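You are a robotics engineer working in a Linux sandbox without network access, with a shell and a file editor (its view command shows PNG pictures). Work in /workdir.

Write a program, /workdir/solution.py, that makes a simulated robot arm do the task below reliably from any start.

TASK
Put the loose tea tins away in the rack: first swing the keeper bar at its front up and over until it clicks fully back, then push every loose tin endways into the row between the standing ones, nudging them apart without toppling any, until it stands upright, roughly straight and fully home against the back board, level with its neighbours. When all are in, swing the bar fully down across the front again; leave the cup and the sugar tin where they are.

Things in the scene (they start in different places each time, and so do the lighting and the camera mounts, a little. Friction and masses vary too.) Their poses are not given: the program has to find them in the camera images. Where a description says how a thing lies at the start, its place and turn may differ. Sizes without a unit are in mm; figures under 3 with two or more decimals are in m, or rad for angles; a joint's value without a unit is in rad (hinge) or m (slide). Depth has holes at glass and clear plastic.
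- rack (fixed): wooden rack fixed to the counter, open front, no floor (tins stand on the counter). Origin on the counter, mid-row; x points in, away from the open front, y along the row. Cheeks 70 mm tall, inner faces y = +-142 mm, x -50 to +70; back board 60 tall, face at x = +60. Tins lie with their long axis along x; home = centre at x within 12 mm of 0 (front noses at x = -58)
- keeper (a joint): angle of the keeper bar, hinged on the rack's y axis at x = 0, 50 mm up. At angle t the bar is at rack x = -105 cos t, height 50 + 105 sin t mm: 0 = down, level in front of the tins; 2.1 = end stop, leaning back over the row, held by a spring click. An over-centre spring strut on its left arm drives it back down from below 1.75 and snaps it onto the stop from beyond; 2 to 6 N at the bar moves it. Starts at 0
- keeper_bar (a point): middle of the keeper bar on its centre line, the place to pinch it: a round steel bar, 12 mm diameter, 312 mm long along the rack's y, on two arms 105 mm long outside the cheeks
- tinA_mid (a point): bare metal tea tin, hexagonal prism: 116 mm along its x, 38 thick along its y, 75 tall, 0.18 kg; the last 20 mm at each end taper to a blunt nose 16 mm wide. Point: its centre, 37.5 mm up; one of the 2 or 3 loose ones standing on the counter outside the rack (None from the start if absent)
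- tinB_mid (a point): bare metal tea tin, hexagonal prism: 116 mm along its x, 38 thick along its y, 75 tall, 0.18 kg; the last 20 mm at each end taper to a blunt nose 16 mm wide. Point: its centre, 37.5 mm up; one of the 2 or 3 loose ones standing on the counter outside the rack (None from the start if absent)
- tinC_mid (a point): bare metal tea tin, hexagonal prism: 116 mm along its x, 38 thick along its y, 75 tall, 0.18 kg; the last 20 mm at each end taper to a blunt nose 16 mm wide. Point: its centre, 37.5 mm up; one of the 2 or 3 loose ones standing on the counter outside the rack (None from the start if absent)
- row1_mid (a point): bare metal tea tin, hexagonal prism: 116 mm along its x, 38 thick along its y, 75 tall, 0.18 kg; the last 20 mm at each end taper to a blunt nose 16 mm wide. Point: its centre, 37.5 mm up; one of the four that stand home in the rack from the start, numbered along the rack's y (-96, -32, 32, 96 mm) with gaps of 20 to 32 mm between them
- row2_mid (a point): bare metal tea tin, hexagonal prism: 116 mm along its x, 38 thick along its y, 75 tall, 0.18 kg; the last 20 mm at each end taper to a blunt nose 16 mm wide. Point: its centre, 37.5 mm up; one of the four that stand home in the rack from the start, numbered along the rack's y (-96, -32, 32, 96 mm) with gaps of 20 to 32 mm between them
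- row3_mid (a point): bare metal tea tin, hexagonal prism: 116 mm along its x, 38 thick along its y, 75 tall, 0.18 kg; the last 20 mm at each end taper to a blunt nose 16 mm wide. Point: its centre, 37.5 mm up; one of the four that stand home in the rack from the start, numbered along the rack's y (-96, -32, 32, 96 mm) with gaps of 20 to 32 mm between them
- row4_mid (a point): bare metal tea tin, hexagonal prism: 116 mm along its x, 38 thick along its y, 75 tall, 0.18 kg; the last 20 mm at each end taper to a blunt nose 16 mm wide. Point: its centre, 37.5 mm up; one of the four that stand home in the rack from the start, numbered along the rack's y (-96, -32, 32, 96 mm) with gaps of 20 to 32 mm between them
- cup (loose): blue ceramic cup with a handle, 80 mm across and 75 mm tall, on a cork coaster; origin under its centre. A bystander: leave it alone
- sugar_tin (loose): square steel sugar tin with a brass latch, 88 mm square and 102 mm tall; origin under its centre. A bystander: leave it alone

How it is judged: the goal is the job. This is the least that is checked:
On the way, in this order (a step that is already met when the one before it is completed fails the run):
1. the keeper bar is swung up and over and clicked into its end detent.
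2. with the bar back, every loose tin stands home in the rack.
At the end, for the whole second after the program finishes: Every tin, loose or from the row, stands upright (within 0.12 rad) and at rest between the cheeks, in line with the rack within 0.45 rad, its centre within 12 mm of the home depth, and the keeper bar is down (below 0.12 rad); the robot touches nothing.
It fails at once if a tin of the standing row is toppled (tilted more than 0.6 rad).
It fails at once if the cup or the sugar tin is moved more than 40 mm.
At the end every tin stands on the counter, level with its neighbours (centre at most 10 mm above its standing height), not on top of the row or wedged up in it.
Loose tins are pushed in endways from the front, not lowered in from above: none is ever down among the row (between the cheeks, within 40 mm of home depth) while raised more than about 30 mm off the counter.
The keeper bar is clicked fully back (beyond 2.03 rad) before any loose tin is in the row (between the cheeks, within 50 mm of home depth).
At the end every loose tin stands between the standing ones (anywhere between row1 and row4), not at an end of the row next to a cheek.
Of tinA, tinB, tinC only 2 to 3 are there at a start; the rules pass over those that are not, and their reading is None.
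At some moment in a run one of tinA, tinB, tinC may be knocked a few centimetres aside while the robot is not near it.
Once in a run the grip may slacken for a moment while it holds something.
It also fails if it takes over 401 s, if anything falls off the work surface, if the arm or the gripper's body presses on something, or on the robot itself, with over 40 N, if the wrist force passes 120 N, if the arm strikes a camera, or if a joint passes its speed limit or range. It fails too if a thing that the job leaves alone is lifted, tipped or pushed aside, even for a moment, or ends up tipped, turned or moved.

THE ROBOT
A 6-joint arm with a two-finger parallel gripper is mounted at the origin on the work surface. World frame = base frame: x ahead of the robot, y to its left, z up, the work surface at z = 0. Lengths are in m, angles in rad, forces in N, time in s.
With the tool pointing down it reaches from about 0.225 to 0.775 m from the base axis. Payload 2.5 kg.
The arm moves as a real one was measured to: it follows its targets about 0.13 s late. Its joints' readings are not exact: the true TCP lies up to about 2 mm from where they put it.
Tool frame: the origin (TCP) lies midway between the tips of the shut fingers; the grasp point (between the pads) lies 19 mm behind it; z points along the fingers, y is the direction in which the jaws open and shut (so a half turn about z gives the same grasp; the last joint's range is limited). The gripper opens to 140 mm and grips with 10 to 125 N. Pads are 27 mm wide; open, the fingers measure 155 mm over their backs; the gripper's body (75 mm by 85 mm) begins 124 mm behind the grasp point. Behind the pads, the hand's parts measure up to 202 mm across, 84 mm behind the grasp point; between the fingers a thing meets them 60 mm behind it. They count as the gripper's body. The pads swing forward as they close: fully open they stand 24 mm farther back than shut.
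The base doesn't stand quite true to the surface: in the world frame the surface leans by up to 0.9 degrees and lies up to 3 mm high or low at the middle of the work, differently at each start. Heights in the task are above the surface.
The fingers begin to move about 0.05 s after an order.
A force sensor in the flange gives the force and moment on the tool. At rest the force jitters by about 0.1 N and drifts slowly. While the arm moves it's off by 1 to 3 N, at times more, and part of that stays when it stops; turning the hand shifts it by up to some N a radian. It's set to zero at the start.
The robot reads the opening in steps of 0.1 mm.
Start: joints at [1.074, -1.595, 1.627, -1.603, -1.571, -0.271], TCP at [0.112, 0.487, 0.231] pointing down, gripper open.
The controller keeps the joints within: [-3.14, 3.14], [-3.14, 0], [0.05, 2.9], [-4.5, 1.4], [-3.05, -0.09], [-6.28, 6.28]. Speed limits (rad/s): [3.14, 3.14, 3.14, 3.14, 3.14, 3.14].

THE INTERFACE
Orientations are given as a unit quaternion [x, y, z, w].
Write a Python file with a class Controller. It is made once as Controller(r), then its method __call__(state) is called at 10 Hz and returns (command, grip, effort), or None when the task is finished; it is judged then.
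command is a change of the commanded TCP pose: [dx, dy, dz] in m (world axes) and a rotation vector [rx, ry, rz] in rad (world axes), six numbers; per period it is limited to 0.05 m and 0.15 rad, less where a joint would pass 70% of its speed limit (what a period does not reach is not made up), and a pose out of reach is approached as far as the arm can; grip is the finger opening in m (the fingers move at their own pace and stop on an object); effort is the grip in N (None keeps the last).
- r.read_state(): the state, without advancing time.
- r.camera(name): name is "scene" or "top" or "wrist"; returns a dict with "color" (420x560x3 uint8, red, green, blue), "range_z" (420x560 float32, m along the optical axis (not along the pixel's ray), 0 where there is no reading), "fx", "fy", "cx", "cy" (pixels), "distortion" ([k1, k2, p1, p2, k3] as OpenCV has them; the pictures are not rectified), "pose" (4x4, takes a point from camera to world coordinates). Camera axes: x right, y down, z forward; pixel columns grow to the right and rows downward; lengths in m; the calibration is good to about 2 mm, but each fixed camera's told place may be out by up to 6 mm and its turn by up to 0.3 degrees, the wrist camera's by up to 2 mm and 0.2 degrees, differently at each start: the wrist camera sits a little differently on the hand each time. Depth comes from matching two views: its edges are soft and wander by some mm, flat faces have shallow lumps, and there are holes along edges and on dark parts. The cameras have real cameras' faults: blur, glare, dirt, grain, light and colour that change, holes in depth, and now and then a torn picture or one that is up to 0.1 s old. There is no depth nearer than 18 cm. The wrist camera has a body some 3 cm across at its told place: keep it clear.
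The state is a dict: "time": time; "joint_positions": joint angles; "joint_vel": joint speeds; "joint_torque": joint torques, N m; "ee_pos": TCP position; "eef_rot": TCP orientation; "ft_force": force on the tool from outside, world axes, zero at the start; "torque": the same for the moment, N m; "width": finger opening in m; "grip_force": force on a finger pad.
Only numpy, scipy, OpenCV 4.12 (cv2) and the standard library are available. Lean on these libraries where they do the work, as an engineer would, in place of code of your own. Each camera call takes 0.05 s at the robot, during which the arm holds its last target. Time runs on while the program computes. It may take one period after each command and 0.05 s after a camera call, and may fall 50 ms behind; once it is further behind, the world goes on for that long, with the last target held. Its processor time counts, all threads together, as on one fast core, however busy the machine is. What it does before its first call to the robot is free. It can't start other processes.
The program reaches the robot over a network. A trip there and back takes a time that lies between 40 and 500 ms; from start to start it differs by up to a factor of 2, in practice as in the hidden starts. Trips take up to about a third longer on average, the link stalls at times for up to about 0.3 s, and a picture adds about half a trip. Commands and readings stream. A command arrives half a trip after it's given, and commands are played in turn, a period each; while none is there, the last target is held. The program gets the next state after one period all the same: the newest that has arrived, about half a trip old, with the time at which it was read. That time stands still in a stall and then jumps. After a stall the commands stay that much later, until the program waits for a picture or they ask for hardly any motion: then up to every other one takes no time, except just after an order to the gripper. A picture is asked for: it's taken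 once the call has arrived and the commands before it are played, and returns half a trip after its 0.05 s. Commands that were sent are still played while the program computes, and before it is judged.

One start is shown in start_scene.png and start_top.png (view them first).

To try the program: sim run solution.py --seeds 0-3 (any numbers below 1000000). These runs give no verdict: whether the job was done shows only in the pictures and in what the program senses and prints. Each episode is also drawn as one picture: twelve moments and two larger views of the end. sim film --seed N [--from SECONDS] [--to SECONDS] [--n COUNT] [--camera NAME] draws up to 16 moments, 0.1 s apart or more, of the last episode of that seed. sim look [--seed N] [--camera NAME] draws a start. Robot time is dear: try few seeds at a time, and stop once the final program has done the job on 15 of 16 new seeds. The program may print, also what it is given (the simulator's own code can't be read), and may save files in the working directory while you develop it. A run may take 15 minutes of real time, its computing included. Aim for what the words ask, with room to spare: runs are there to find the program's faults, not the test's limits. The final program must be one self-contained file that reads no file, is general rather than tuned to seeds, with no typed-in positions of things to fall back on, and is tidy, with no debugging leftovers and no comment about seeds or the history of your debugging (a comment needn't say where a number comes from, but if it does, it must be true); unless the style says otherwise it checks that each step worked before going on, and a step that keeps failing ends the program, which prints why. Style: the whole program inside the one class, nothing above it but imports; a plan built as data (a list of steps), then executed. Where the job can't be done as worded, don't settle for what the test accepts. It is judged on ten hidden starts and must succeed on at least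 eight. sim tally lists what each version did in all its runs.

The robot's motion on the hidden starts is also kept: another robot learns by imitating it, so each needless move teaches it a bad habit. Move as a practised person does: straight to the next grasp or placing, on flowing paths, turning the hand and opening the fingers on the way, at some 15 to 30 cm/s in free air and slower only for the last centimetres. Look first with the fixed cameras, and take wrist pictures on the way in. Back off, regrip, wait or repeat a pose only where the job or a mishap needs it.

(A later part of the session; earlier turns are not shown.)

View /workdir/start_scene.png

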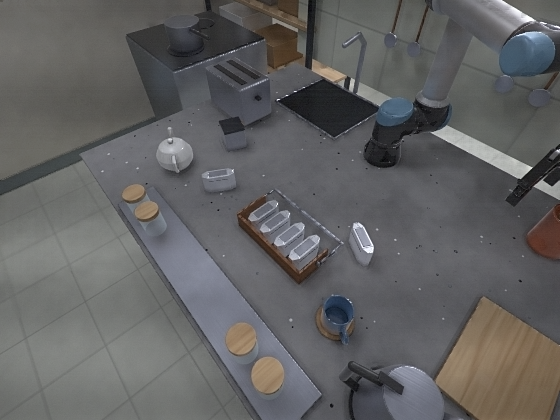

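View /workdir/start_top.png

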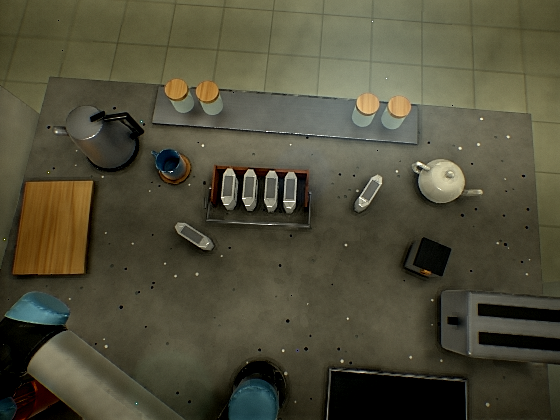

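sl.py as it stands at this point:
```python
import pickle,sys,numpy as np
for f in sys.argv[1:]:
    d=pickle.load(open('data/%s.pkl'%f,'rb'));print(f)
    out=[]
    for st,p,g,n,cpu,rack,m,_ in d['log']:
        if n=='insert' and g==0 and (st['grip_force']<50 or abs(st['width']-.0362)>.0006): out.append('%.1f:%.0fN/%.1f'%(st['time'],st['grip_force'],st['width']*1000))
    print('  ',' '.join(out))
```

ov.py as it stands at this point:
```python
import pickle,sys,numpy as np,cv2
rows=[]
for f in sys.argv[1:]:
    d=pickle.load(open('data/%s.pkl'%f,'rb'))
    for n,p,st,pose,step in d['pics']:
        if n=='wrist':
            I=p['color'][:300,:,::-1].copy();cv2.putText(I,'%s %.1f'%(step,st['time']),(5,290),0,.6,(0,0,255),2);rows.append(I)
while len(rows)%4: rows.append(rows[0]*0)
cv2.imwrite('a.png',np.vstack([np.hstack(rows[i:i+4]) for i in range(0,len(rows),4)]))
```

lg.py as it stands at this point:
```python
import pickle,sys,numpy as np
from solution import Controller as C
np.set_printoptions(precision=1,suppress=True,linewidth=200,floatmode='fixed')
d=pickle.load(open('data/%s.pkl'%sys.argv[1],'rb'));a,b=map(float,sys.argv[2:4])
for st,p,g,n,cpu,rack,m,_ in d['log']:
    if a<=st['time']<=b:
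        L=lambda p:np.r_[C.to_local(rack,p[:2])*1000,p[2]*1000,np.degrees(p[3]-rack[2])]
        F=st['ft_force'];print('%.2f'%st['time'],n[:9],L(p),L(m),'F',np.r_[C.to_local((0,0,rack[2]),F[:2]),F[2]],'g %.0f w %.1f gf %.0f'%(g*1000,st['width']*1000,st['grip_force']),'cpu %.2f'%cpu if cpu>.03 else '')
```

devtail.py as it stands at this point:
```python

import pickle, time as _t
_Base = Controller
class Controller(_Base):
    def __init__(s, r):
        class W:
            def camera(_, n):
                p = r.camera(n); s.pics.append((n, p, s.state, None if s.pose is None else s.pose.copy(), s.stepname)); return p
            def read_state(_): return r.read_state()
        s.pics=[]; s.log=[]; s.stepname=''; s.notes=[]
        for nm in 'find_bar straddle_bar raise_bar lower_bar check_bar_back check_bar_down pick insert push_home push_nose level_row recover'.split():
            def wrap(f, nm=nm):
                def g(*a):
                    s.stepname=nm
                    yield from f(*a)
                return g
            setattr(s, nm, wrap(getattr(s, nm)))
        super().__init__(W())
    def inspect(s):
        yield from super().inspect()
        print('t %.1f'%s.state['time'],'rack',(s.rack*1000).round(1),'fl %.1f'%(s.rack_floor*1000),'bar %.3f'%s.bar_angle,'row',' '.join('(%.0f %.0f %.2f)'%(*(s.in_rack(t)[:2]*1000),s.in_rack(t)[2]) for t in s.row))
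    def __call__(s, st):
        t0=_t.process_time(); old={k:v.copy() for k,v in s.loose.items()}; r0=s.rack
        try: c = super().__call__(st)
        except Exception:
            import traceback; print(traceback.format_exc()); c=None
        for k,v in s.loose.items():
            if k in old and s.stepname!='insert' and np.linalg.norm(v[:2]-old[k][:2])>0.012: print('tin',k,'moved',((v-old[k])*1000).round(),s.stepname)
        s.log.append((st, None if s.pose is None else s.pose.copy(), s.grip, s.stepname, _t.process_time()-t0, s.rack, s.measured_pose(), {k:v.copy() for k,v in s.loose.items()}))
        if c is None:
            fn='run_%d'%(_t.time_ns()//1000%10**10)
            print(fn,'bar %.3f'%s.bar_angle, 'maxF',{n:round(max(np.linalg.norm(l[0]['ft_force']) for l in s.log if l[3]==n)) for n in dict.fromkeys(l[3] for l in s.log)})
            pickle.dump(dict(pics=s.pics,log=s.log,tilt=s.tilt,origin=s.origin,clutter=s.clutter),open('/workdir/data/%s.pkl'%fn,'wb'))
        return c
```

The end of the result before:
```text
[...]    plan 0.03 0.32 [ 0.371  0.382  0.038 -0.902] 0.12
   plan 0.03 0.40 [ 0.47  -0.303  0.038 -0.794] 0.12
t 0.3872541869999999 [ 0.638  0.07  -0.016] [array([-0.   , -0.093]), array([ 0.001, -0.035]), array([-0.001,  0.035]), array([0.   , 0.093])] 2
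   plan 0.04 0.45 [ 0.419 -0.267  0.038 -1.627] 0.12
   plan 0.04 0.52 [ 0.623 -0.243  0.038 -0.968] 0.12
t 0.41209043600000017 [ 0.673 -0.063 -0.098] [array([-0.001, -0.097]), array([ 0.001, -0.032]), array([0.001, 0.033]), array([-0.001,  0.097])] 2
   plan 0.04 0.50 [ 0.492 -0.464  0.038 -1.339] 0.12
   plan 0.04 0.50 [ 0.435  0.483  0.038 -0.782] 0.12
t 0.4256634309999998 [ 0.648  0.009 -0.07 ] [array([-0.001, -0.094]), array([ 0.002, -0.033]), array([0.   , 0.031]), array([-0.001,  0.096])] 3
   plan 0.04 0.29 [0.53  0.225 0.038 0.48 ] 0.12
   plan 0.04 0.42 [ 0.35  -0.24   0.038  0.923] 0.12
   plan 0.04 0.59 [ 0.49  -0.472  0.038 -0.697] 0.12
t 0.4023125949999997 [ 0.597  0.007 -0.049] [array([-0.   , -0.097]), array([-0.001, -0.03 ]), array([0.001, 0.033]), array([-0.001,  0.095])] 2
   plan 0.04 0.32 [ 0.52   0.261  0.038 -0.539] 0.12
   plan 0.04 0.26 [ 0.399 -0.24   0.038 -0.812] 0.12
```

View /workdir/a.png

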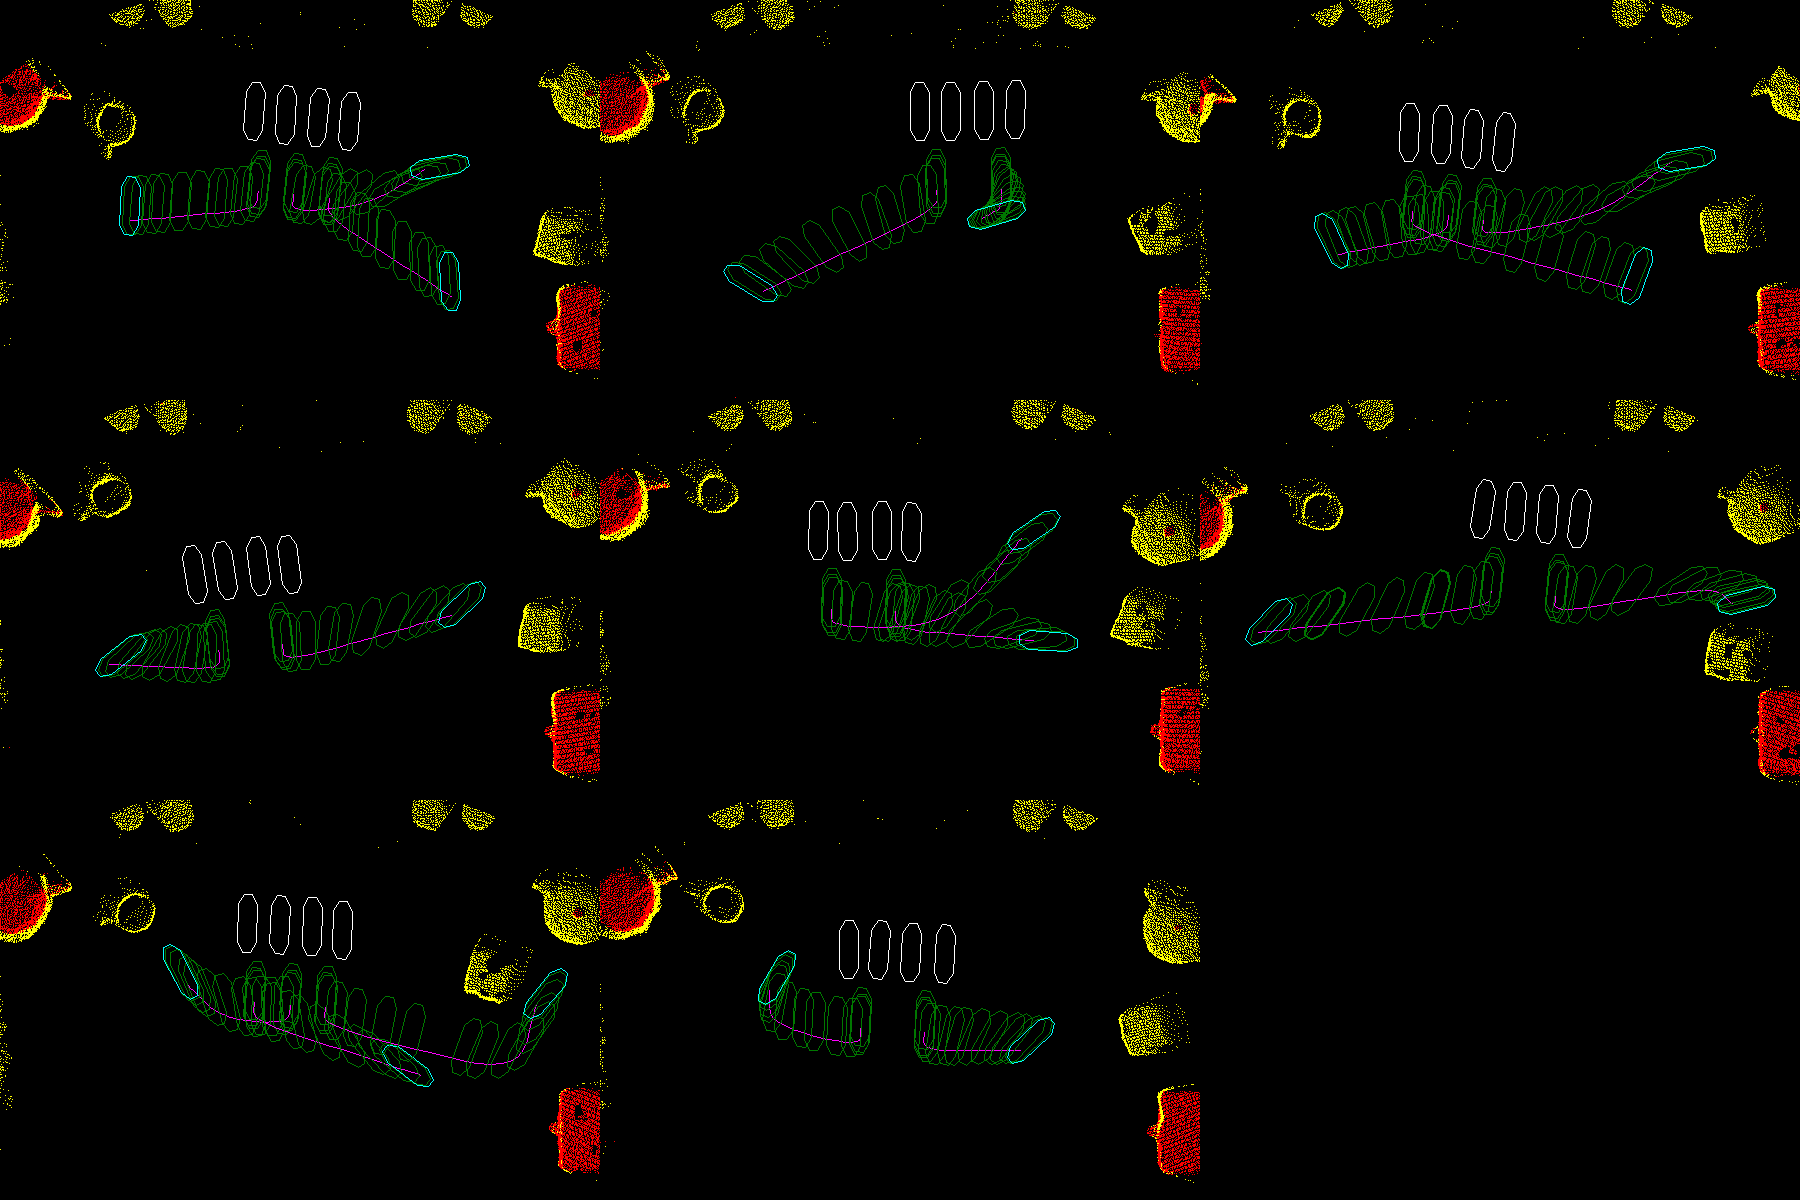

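```bash
cd /workdir; sed -i "s/    def inspect(s):/    def fit_rack(s,v):\n        a=s.measure_bar(v); super().fit_rack(v); s.notes.append(a); print('   rackfit',(s.rack*1000).round(1),'bar seen',a and round(a,3))\n    def inspect(s):/; s/'rack',(s.rack\*1000).round(1),'fl %.1f'%(s.rack_floor\*1000),'bar %.3f'%s.bar_angle,//" devtail.py; cat solution.py devtail.py > dev.py; time sim run dev.py --seeds 4-7 | tee out.txt; python3 sl.py $(grep -o 'run_[0-9]*' out.txt)
```

```text
seed 4: ran (46.6 s, 0.7 s of it while the program computed)
  peaks (forces smoothed over 0.04 s; joint_speed as a share of its limit): {'wrist_N': 8.45, 'joint_speed': 0.38}
  printed:
       rackfit [ 678.   -60.7 -100.7] bar seen 0.006
       rackfit [677.7 -61.7 -98.1] bar seen 2.1
    t 10.7 row (2 -96 -0.00) (2 -30 0.00) (2 34 -0.01) (2 98 -0.00)
       rackfit [678.  -61.5 -97. ] bar seen 2.103
    t 25.1 row (3 -101 0.08) (4 -61 0.01) (3 -20 -0.05) (2 33 -0.01) (3 98 -0.00)
       rackfit [678.3 -61.7 -97. ] bar seen 2.102
    t 38.8 row (3 -100 0.07) (3 -61 0.03) (3 -20 -0.04) (3 22 0.06) (3 64 -0.04) (3 102 -0.06)
    Done: the tins are in the row and the bar is down.
    run_7597398326 bar 2.100 maxF {'find_bar': 3, 'straddle_bar': 6, 'raise_bar': 8, 'check_bar_back': 4, 'pick': 7, 'insert': 6, 'push_home': 5, 'push_nose': 5, 'lower_bar': 12, 'check_bar_down': 6}
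seed 5: ran (42.71 s, 0.65 s of it while the program computed)
  peaks (forces smoothed over 0.04 s; joint_speed as a share of its limit): {'wrist_N': 7.51, 'joint_speed': 0.38}
  printed:
       rackfit [598.4   8.4 -54.6] bar seen -0.001
       rackfit [599.    7.4 -51.8] bar seen 2.108
    t 11.0 row (1 -96 -0.00) (1 -27 0.01) (1 35 -0.01) (2 95 -0.00)
       rackfit [598.4   8.  -51.2] bar seen 2.1
    t 22.8 row (1 -96 -0.00) (2 -28 0.00) (2 25 0.10) (3 65 -0.01) (3 105 -0.07)
       rackfit [598.5   7.4 -53.9] bar seen 2.104
    t 34.7 row (4 -100 0.03) (2 -60 -0.02) (3 -22 -0.05) (3 24 0.10) (3 65 0.01) (3 105 -0.06)
    Done: the tins are in the row and the bar is down.
    run_7586869950 bar 2.100 maxF {'find_bar': 2, 'straddle_bar': 4, 'raise_bar': 7, 'check_bar_back': 3, 'pick': 6, 'insert': 7, 'push_home': 4, 'push_nose': 4, 'lower_bar': 8, 'check_bar_down': 2}
seed 6: ran (42.97 s, 0.64 s of it while the program computed)
  peaks (forces smoothed over 0.04 s; joint_speed as a share of its limit): {'wrist_N': 11.87, 'joint_speed': 0.38}
  printed:
       rackfit [639.1  74.2 -29.3] bar seen -0.0
       rackfit [638.9  73.7 -28.1] bar seen 2.101
    t 10.2 row (1 -94 -0.00) (2 -33 0.01) (2 35 -0.00) (1 93 -0.00)
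       rackfit [638.9  73.4 -29. ] bar seen 2.103
    t 23.0 row (3 -103 0.07) (3 -45 -0.05) (3 -8 -0.05) (2 35 0.00) (0 93 0.01)
       rackfit [639.1  73.5 -28. ] bar seen 2.104
    t 35.3 row (2 -102 0.08) (3 -48 0.00) (3 -10 0.02) (3 27 0.01) (3 66 -0.01) (3 108 -0.13)
    Done: the tins are in the row and the bar is down.
    run_7589693836 bar 2.100 maxF {'find_bar': 3, 'straddle_bar': 7, 'raise_bar': 12, 'check_bar_back': 4, 'pick': 8, 'insert': 8, 'push_home': 5, 'push_nose': 5, 'lower_bar': 9, 'check_bar_down': 8}
seed 7: ran (56.88 s, 0.85 s of it while the program computed)
  peaks (forces smoothed over 0.04 s; joint_speed as a share of its limit): {'wrist_N': 11.86, 'joint_speed': 0.38}
  printed:
       rackfit [651.6  11.4 -64.4] bar seen 0.002
       rackfit [651.3  10.6 -63. ] bar seen 2.1
    t 10.8 row (1 -93 -0.01) (2 -31 0.01) (1 32 -0.01) (2 97 -0.00)
       rackfit [651.3  10.4 -63.2] bar seen 2.102
    t 22.4 row (0 -93 -0.01) (3 -36 0.04) (3 2 -0.00) (2 43 -0.07) (2 97 0.00)
       rackfit [651.7  10.7 -63.6] bar seen 2.104
    t 35.1 row (1 -93 0.00) (2 -41 0.03) (3 -4 0.04) (3 34 0.04) (3 75 -0.07) (2 117 -0.17)
    tin 0 moved [-56. -28.  32.] pick
       rackfit [651.5  10.1 -63.8] bar seen 2.1
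    t 49.0 row (2 -117 0.16) (4 -73 -0.01) (2 -33 -0.07) (3 5 -0.08) (2 43 -0.07) (2 81 -0.07) (2 120 -0.08)
    Done: the tins are in the row and the bar is down.
    run_7610369486 bar 2.100 maxF {'find_bar': 2, 'straddle_bar': 3, 'raise_bar': 12, 'check_bar_back': 3, 'pick': 5, 'insert': 10, 'push_home': 11, 'push_nose': 9, 'lower_bar': 8, 'check_bar_down': 3}
seed 4 drawn, picture: /workdir/pics/film_18_4.png
seed 5 drawn, picture: /workdir/pics/film_18_5.png
seed 6 drawn, picture: /workdir/pics/film_18_6.png
seed 7 drawn, picture: /workdir/pics/film_18_7.png
4 run
run_7597398326
   17.0:40N/36.8 17.1:40N/36.8
run_7586869950
   15.5:41N/36.8 15.6:41N/36.8
run_7589693836
   
run_7610369486
   16.8:40N/36.8 16.9:40N/36.8

real	1m21.552s
user	0m0.034s
sys	0m0.008s
```

```bash
cd /workdir; python3 ov.py run_7589693836 run_7610369486; python3 lg.py run_7589693836 16.5 22 | cut -c1-130
```

View /workdir/a.png

View /workdir/pics/film_18_7.png

```text
16.57 insert [-199.0 -169.4   53.0  -34.2] [-201.3 -231.9   52.7  -54.4] F [ 1.7 -6.2 -2.8] g 0 w 36.2 gf 59 
16.67 insert [-198.4 -155.5   53.0  -29.7] [-200.8 -217.9   52.7  -49.9] F [ 1.4 -6.3 -1.9] g 0 w 36.2 gf 59 
16.76 insert [-197.9 -141.6   53.0  -25.2] [-200.3 -205.2   52.7  -45.8] F [ 0.4 -6.1 -3.1] g 0 w 36.2 gf 59 
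16.87 insert [-197.4 -127.7   53.0  -20.7] [-199.8 -190.1   52.8  -40.9] F [ 0.8 -4.3 -1.2] g 0 w 36.2 gf 59 
16.97 insert [-196.5 -114.5   53.0  -16.4] [-199.2 -176.2   52.8  -36.4] F [ 0.7 -6.3 -1.6] g 0 w 36.2 gf 59 
17.05 insert [-195.1 -101.9   52.8  -12.4] [-198.8 -164.6   52.8  -32.7] F [ 0.2 -6.3 -2.2] g 0 w 36.2 gf 59 
17.05 insert [-193.2  -90.1   52.6   -8.5] [-198.8 -164.6   52.8  -32.7] F [ 0.2 -6.3 -2.2] g 0 w 36.2 gf 59 
17.27 insert [-190.3  -79.3   52.1   -5.0] [-197.6 -133.4   52.8  -22.6] F [ 0.7 -4.0 -1.9] g 0 w 36.2 gf 59 
17.37 insert [-185.9  -69.7   51.4   -2.0] [-196.9 -121.0   52.8  -18.6] F [-0.2 -4.0 -2.1] g 0 w 36.2 gf 59 
17.46 insert [-179.5  -64.2   50.2   -0.2] [-195.9 -109.2   52.7  -14.7] F [ 1.2 -4.4 -3.4] g 0 w 36.2 gf 59 
17.57 insert [-171.3  -63.7   48.8    0.0] [-194.1  -96.0   52.5  -10.5] F [ 2.9 -3.9 -3.4] g 0 w 36.2 gf 59 
17.64 insert [-160.8  -63.7   47.6    0.0] [-192.4  -87.5   52.2   -7.7] F [ 0.6 -3.6 -2.6] g 0 w 36.2 gf 59 
17.77 insert [-151.1  -63.7   46.8    0.0] [-187.9  -74.8   51.6   -3.6] F [ 2.0 -2.3 -1.4] g 0 w 36.2 gf 59 
17.85 insert [-142.3  -63.7   46.3    0.0] [-183.5  -68.5   50.8   -1.6] F [ 1.0 -2.4 -1.9] g 0 w 36.2 gf 59 
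17.94 insert [-134.0  -63.7   46.0    0.0] [-177.2  -65.0   49.7   -0.5] F [ 0.8 -3.5 -2.7] g 0 w 36.2 gf 59 
18.07 insert [-126.3  -63.7   45.8    0.0] [-165.0  -63.8   48.0   -0.1] F [ 1.8 -3.8 -1.3] g 0 w 36.2 gf 59 
18.15 insert [-119.1  -63.7   45.7    0.0] [-157.8  -63.7   47.3   -0.0] F [ 2.1 -4.1 -2.6] g 0 w 36.2 gf 59 
18.27 insert [-112.1  -63.7   45.6    0.0] [-147.0  -63.7   46.5   -0.0] F [ 1.5 -4.1 -2.6] g 0 w 36.2 gf 59 
18.37 insert [-105.3  -63.7   45.5    0.0] [-138.4  -63.7   46.0    0.0] F [ 0.7 -3.0 -2.2] g 0 w 36.2 gf 59 
18.47 insert [-98.4 -63.7  45.4   0.0] [-130.4  -63.7   45.8    0.0] F [ 1.5 -2.9 -2.4] g 0 w 36.2 gf 59 
18.57 insert [-91.5 -63.7  45.3   0.0] [-122.3  -63.7   45.6    0.0] F [ 1.6 -3.2 -2.6] g 0 w 36.2 gf 59 
18.64 insert [-84.7 -63.7  45.3   0.0] [-117.6  -63.7   45.5    0.0] F [-0.1 -3.6 -1.8] g 0 w 36.2 gf 59 
18.76 insert [-77.9 -63.7  45.2   0.0] [-109.6  -63.7   45.3    0.0] F [ 0.8 -3.2 -2.2] g 0 w 36.2 gf 59 
18.84 insert [-75.0 -63.7  45.1   0.0] [-103.8  -63.6   45.3    0.0] F [ 0.7 -2.9 -1.6] g 0 w 36.2 gf 59 
18.96 insert [-75.0 -63.7  45.1   0.0] [-95.8 -63.7  45.2   0.0] F [ 0.4 -3.2 -2.3] g 0 w 36.2 gf 59 
19.07 insert [-75.0 -63.7  45.1   0.0] [-88.3 -63.7  45.1   0.0] F [ 1.0 -2.7 -1.9] g 46 w 36.2 gf 59 
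19.16 insert [-75.0 -63.7  45.1   0.0] [-82.2 -63.7  45.0   0.0] F [ 0.8 -3.4 -2.0] g 46 w 36.2 gf 59 
19.27 push_home [-77.3 -63.7  45.1   0.0] [-77.0 -63.7  44.9   0.0] F [ 2.1 -3.5 -0.6] g 46 w 40.2 gf 0 
19.38 push_home [-83.9 -63.7  44.8   0.0] [-75.4 -63.7  45.1   0.0] F [ 1.8 -3.3  0.3] g 46 w 46.0 gf 0 
19.47 push_home [-94.1 -63.7  44.4   0.0] [-75.2 -63.7  45.1   0.0] F [ 1.9 -3.2  0.3] g 46 w 46.0 gf 0 
19.55 push_home [-104.4  -63.7   43.9    0.0] [-76.0 -63.7  45.1  -0.0] F [ 2.4 -3.3  0.2] g 46 w 46.0 gf 0 
19.65 push_home [-114.6  -63.7   43.5    0.0] [-79.8 -63.7  44.9   0.0] F [ 2.4 -3.0  0.6] g 46 w 46.0 gf 0 
19.77 push_home [-121.2  -63.7   43.2    0.0] [-88.8 -63.7  44.6   0.0] F [ 2.2 -4.2 -0.1] g 46 w 46.0 gf 0 
19.87 push_home [-123.5  -63.7   43.1    0.0] [-98.4 -63.7  44.2   0.0] F [ 3.1 -2.8 -0.8] g 46 w 46.0 gf 0 
19.95 push_home [-123.5  -63.7   43.1    0.0] [-105.8  -63.7   43.9    0.0] F [ 2.5 -2.7 -0.3] g 6 w 46.0 gf 0 
20.05 push_home [-123.5  -63.7   43.1    0.0] [-114.5  -63.7   43.6    0.0] F [ 2.3 -2.0  0.4] g 6 w 46.0 gf 0 
20.15 push_home [-123.5  -63.7   43.1    0.0] [-120.3  -63.7   43.3    0.0] F [ 1.8 -2.4  0.8] g 6 w 46.0 gf 0 
20.15 push_home [-123.5  -63.7   43.1    0.0] [-120.3  -63.7   43.3    0.0] F [ 1.8 -2.4  0.8] g 6 w 46.0 gf 0 
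20.38 push_nose [-120.9  -63.7   43.1    0.0] [-123.4  -63.7   43.2    0.0] F [ 1.5 -3.3  0.3] g 6 w 6.1 gf 0 
20.46 push_nose [-114.6  -63.7   43.1    0.0] [-123.5  -63.7   43.2    0.0] F [ 1.9 -3.2  0.1] g 6 w 6.0 gf 0 
20.57 push_nose [-108.1  -63.7   43.1    0.0] [-123.5  -63.7   43.1    0.0] F [ 1.8 -3.5  0.6] g 6 w 6.0 gf 0 
20.67 push_nose [-101.6  -63.7   43.1    0.0] [-123.4  -63.7   43.1    0.0] F [ 1.3 -3.5  0.5] g 6 w 6.0 gf 0 
20.73 push_nose [-95.2 -63.7  43.1   0.0] [-122.6  -63.7   43.1    0.0] F [ 1.2 -3.1  0.6] g 6 w 6.0 gf 0 
20.87 push_nose [-89.4 -63.7  43.1   0.0] [-117.3  -63.7   43.1    0.0] F [-0.5 -4.3  1.7] g 6 w 6.0 gf 1 
20.98 push_nose [-84.0 -63.7  43.1   0.0] [-110.8  -63.7   43.1    0.0] F [-1.3 -2.7  1.4] g 6 w 6.0 gf 1 
21.06 push_nose [-79.2 -63.7  43.1   0.0] [-105.5  -63.7   43.1   -0.0] F [-1.3 -4.2  1.2] g 6 w 6.0 gf 1 
21.17 push_nose [-75.1 -63.7  43.1   0.0] [-98.6 -63.7  43.1   0.0] F [-0.7 -3.6  1.1] g 6 w 6.0 gf 1 
21.27 push_nose [-71.7 -63.7  43.1   0.0] [-92.5 -63.7  43.1  -0.0] F [-0.6 -2.6  1.1] g 6 w 6.0 gf 1 
21.38 push_nose [-69.5 -63.7  43.1   0.0] [-86.5 -63.7  43.1   0.0] F [ 0.5 -3.1  1.5] g 6 w 6.0 gf 1 
21.47 push_nose [-69.5 -63.7  43.1   0.0] [-81.9 -63.7  43.1   0.0] F [ 0.1 -3.1  1.3] g 6 w 6.0 gf 1 
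21.57 push_nose [-72.4 -63.7  43.1   0.0] [-77.4 -63.7  43.2   0.0] F [-0.3 -3.7  1.2] g 6 w 6.0 gf 1 
21.68 push_nose [-76.6 -63.7  44.8   0.0] [-73.4 -63.7  43.1   0.0] F [ 0.4 -3.4  1.1] g 6 w 6.0 gf 1 
21.76 push_nose [-78.7 -63.7  53.8   0.0] [-71.2 -63.7  43.1   0.0] F [ 0.8 -3.7  1.3] g 6 w 6.0 gf 1 
21.86 push_nose [-79.5 -63.7  68.9   0.0] [-71.5 -63.8  43.1  -0.0] F [ 1.9 -3.0  0.1] g 6 w 6.0 gf 0 
21.96 push_nose [-79.4 -63.5  89.9   0.0] [-74.3 -63.7  43.9   0.0] F [ 1.5 -2.3 -1.0] g 6 w 6.0 gf 0
```

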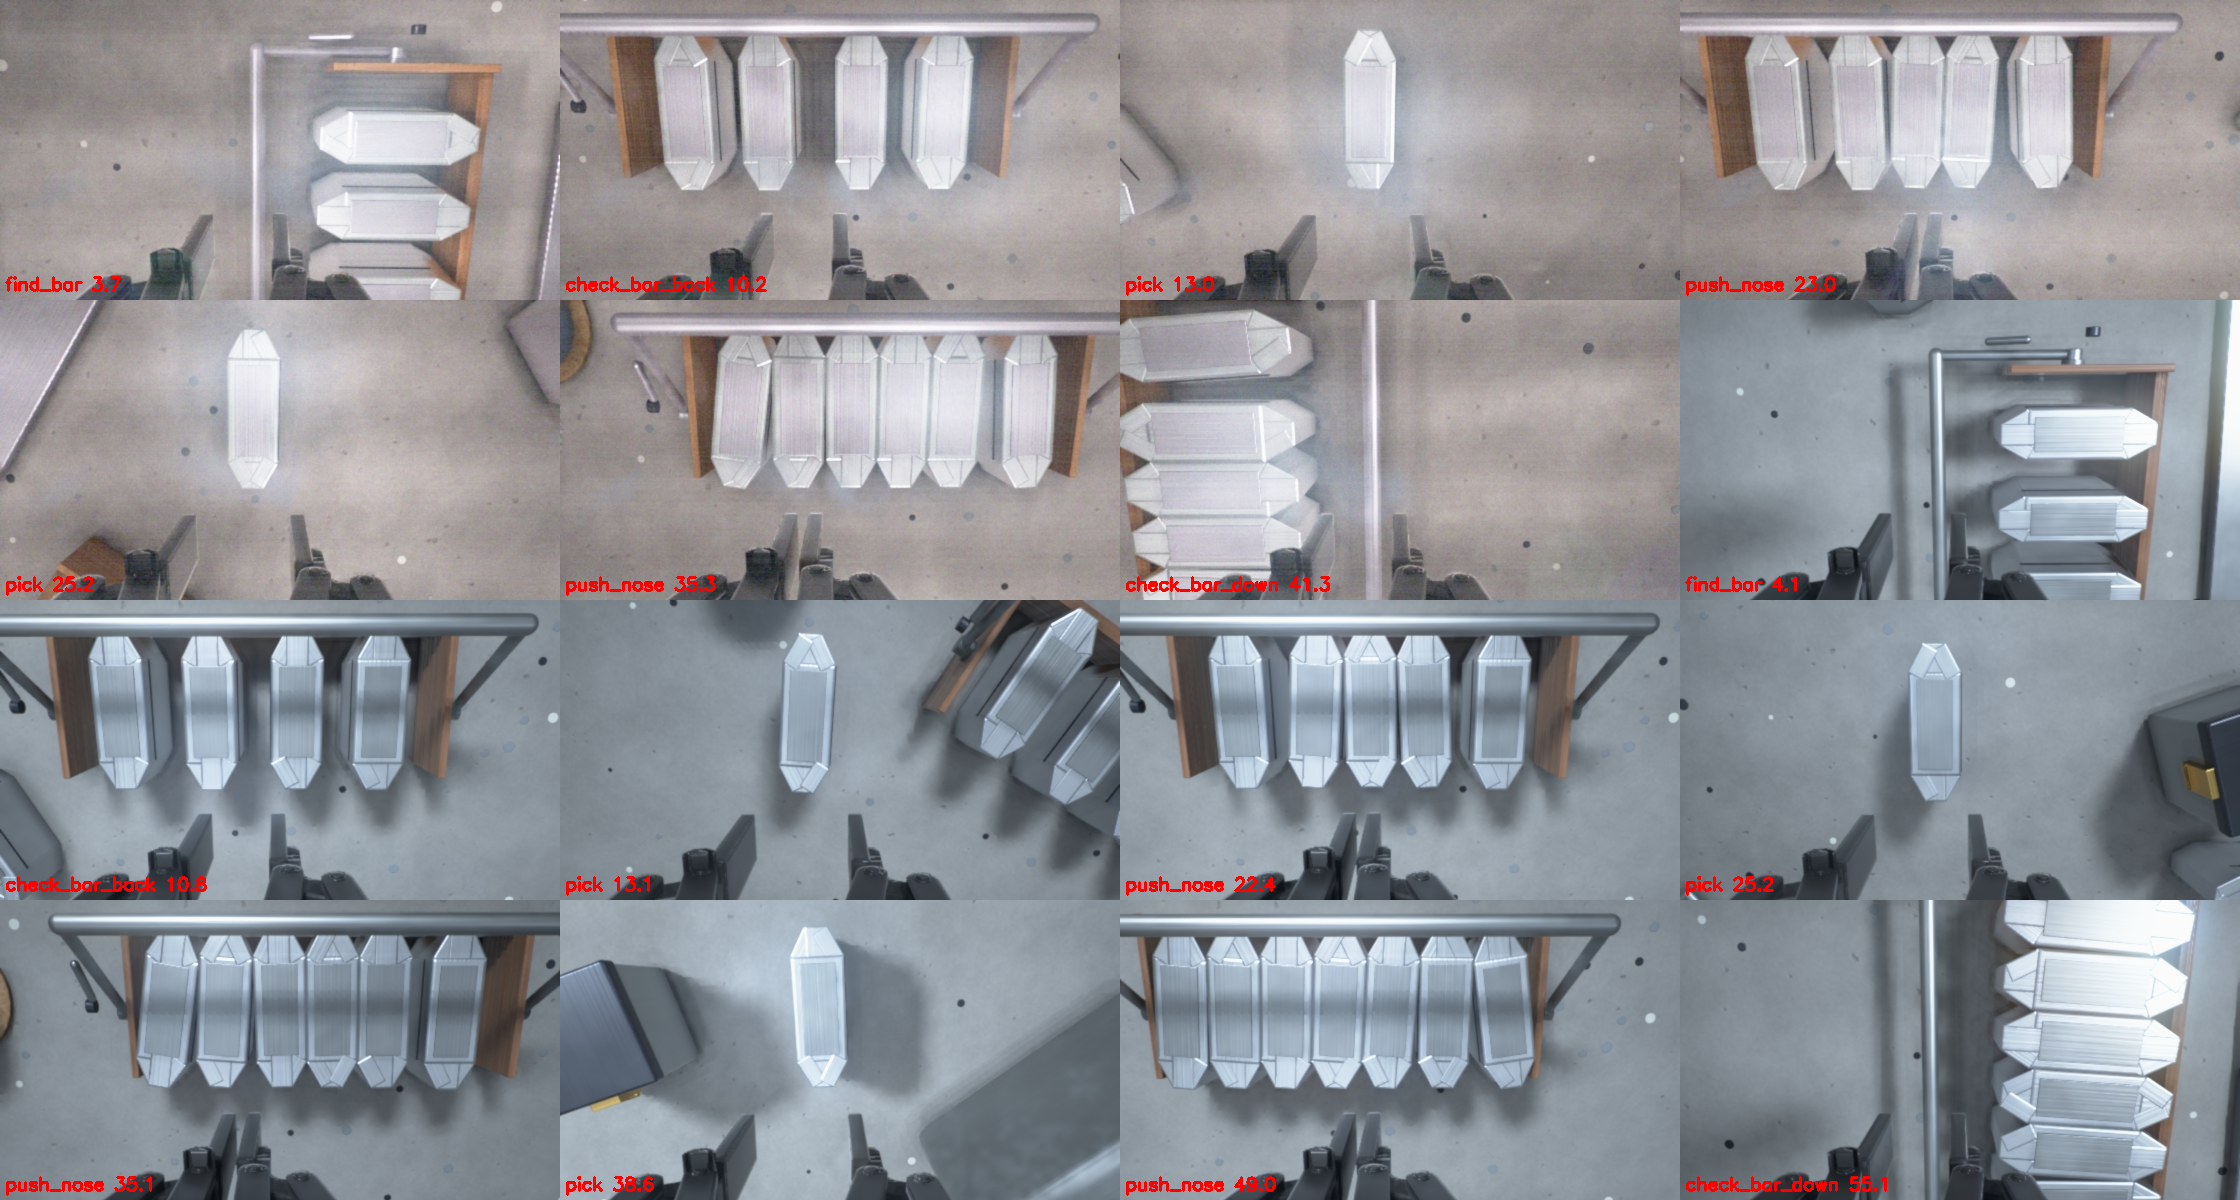

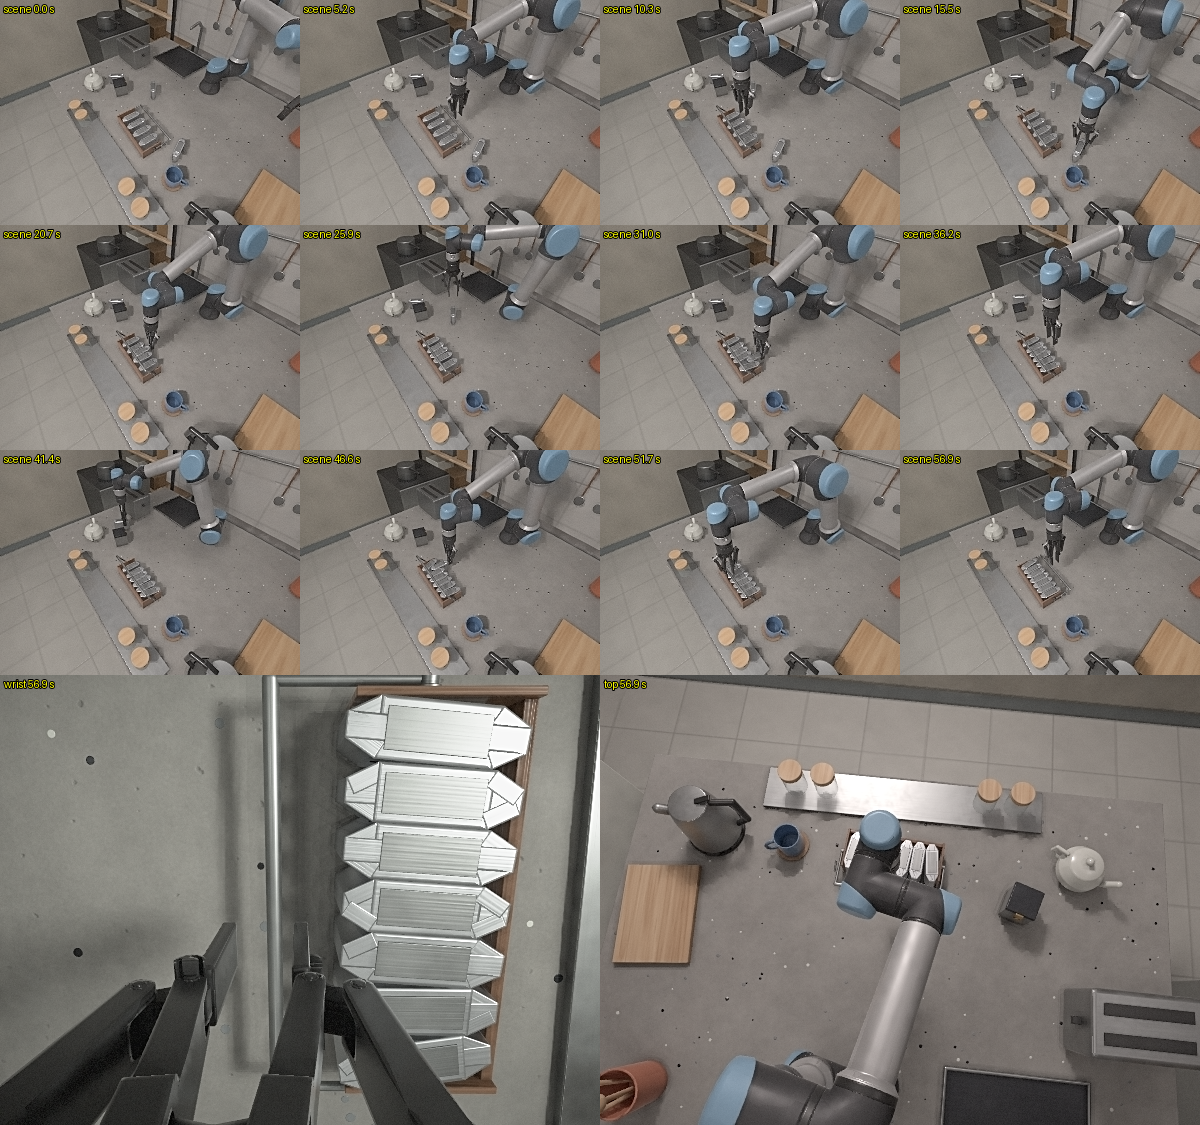

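```bash
cd /workdir; sim film --seed 6 --from 18.8 --to 22.0 --n 16 --camera wrist
```

```text
picture: /workdir/pics/part_0_6.png
```

View /workdir/pics/part_0_6.png

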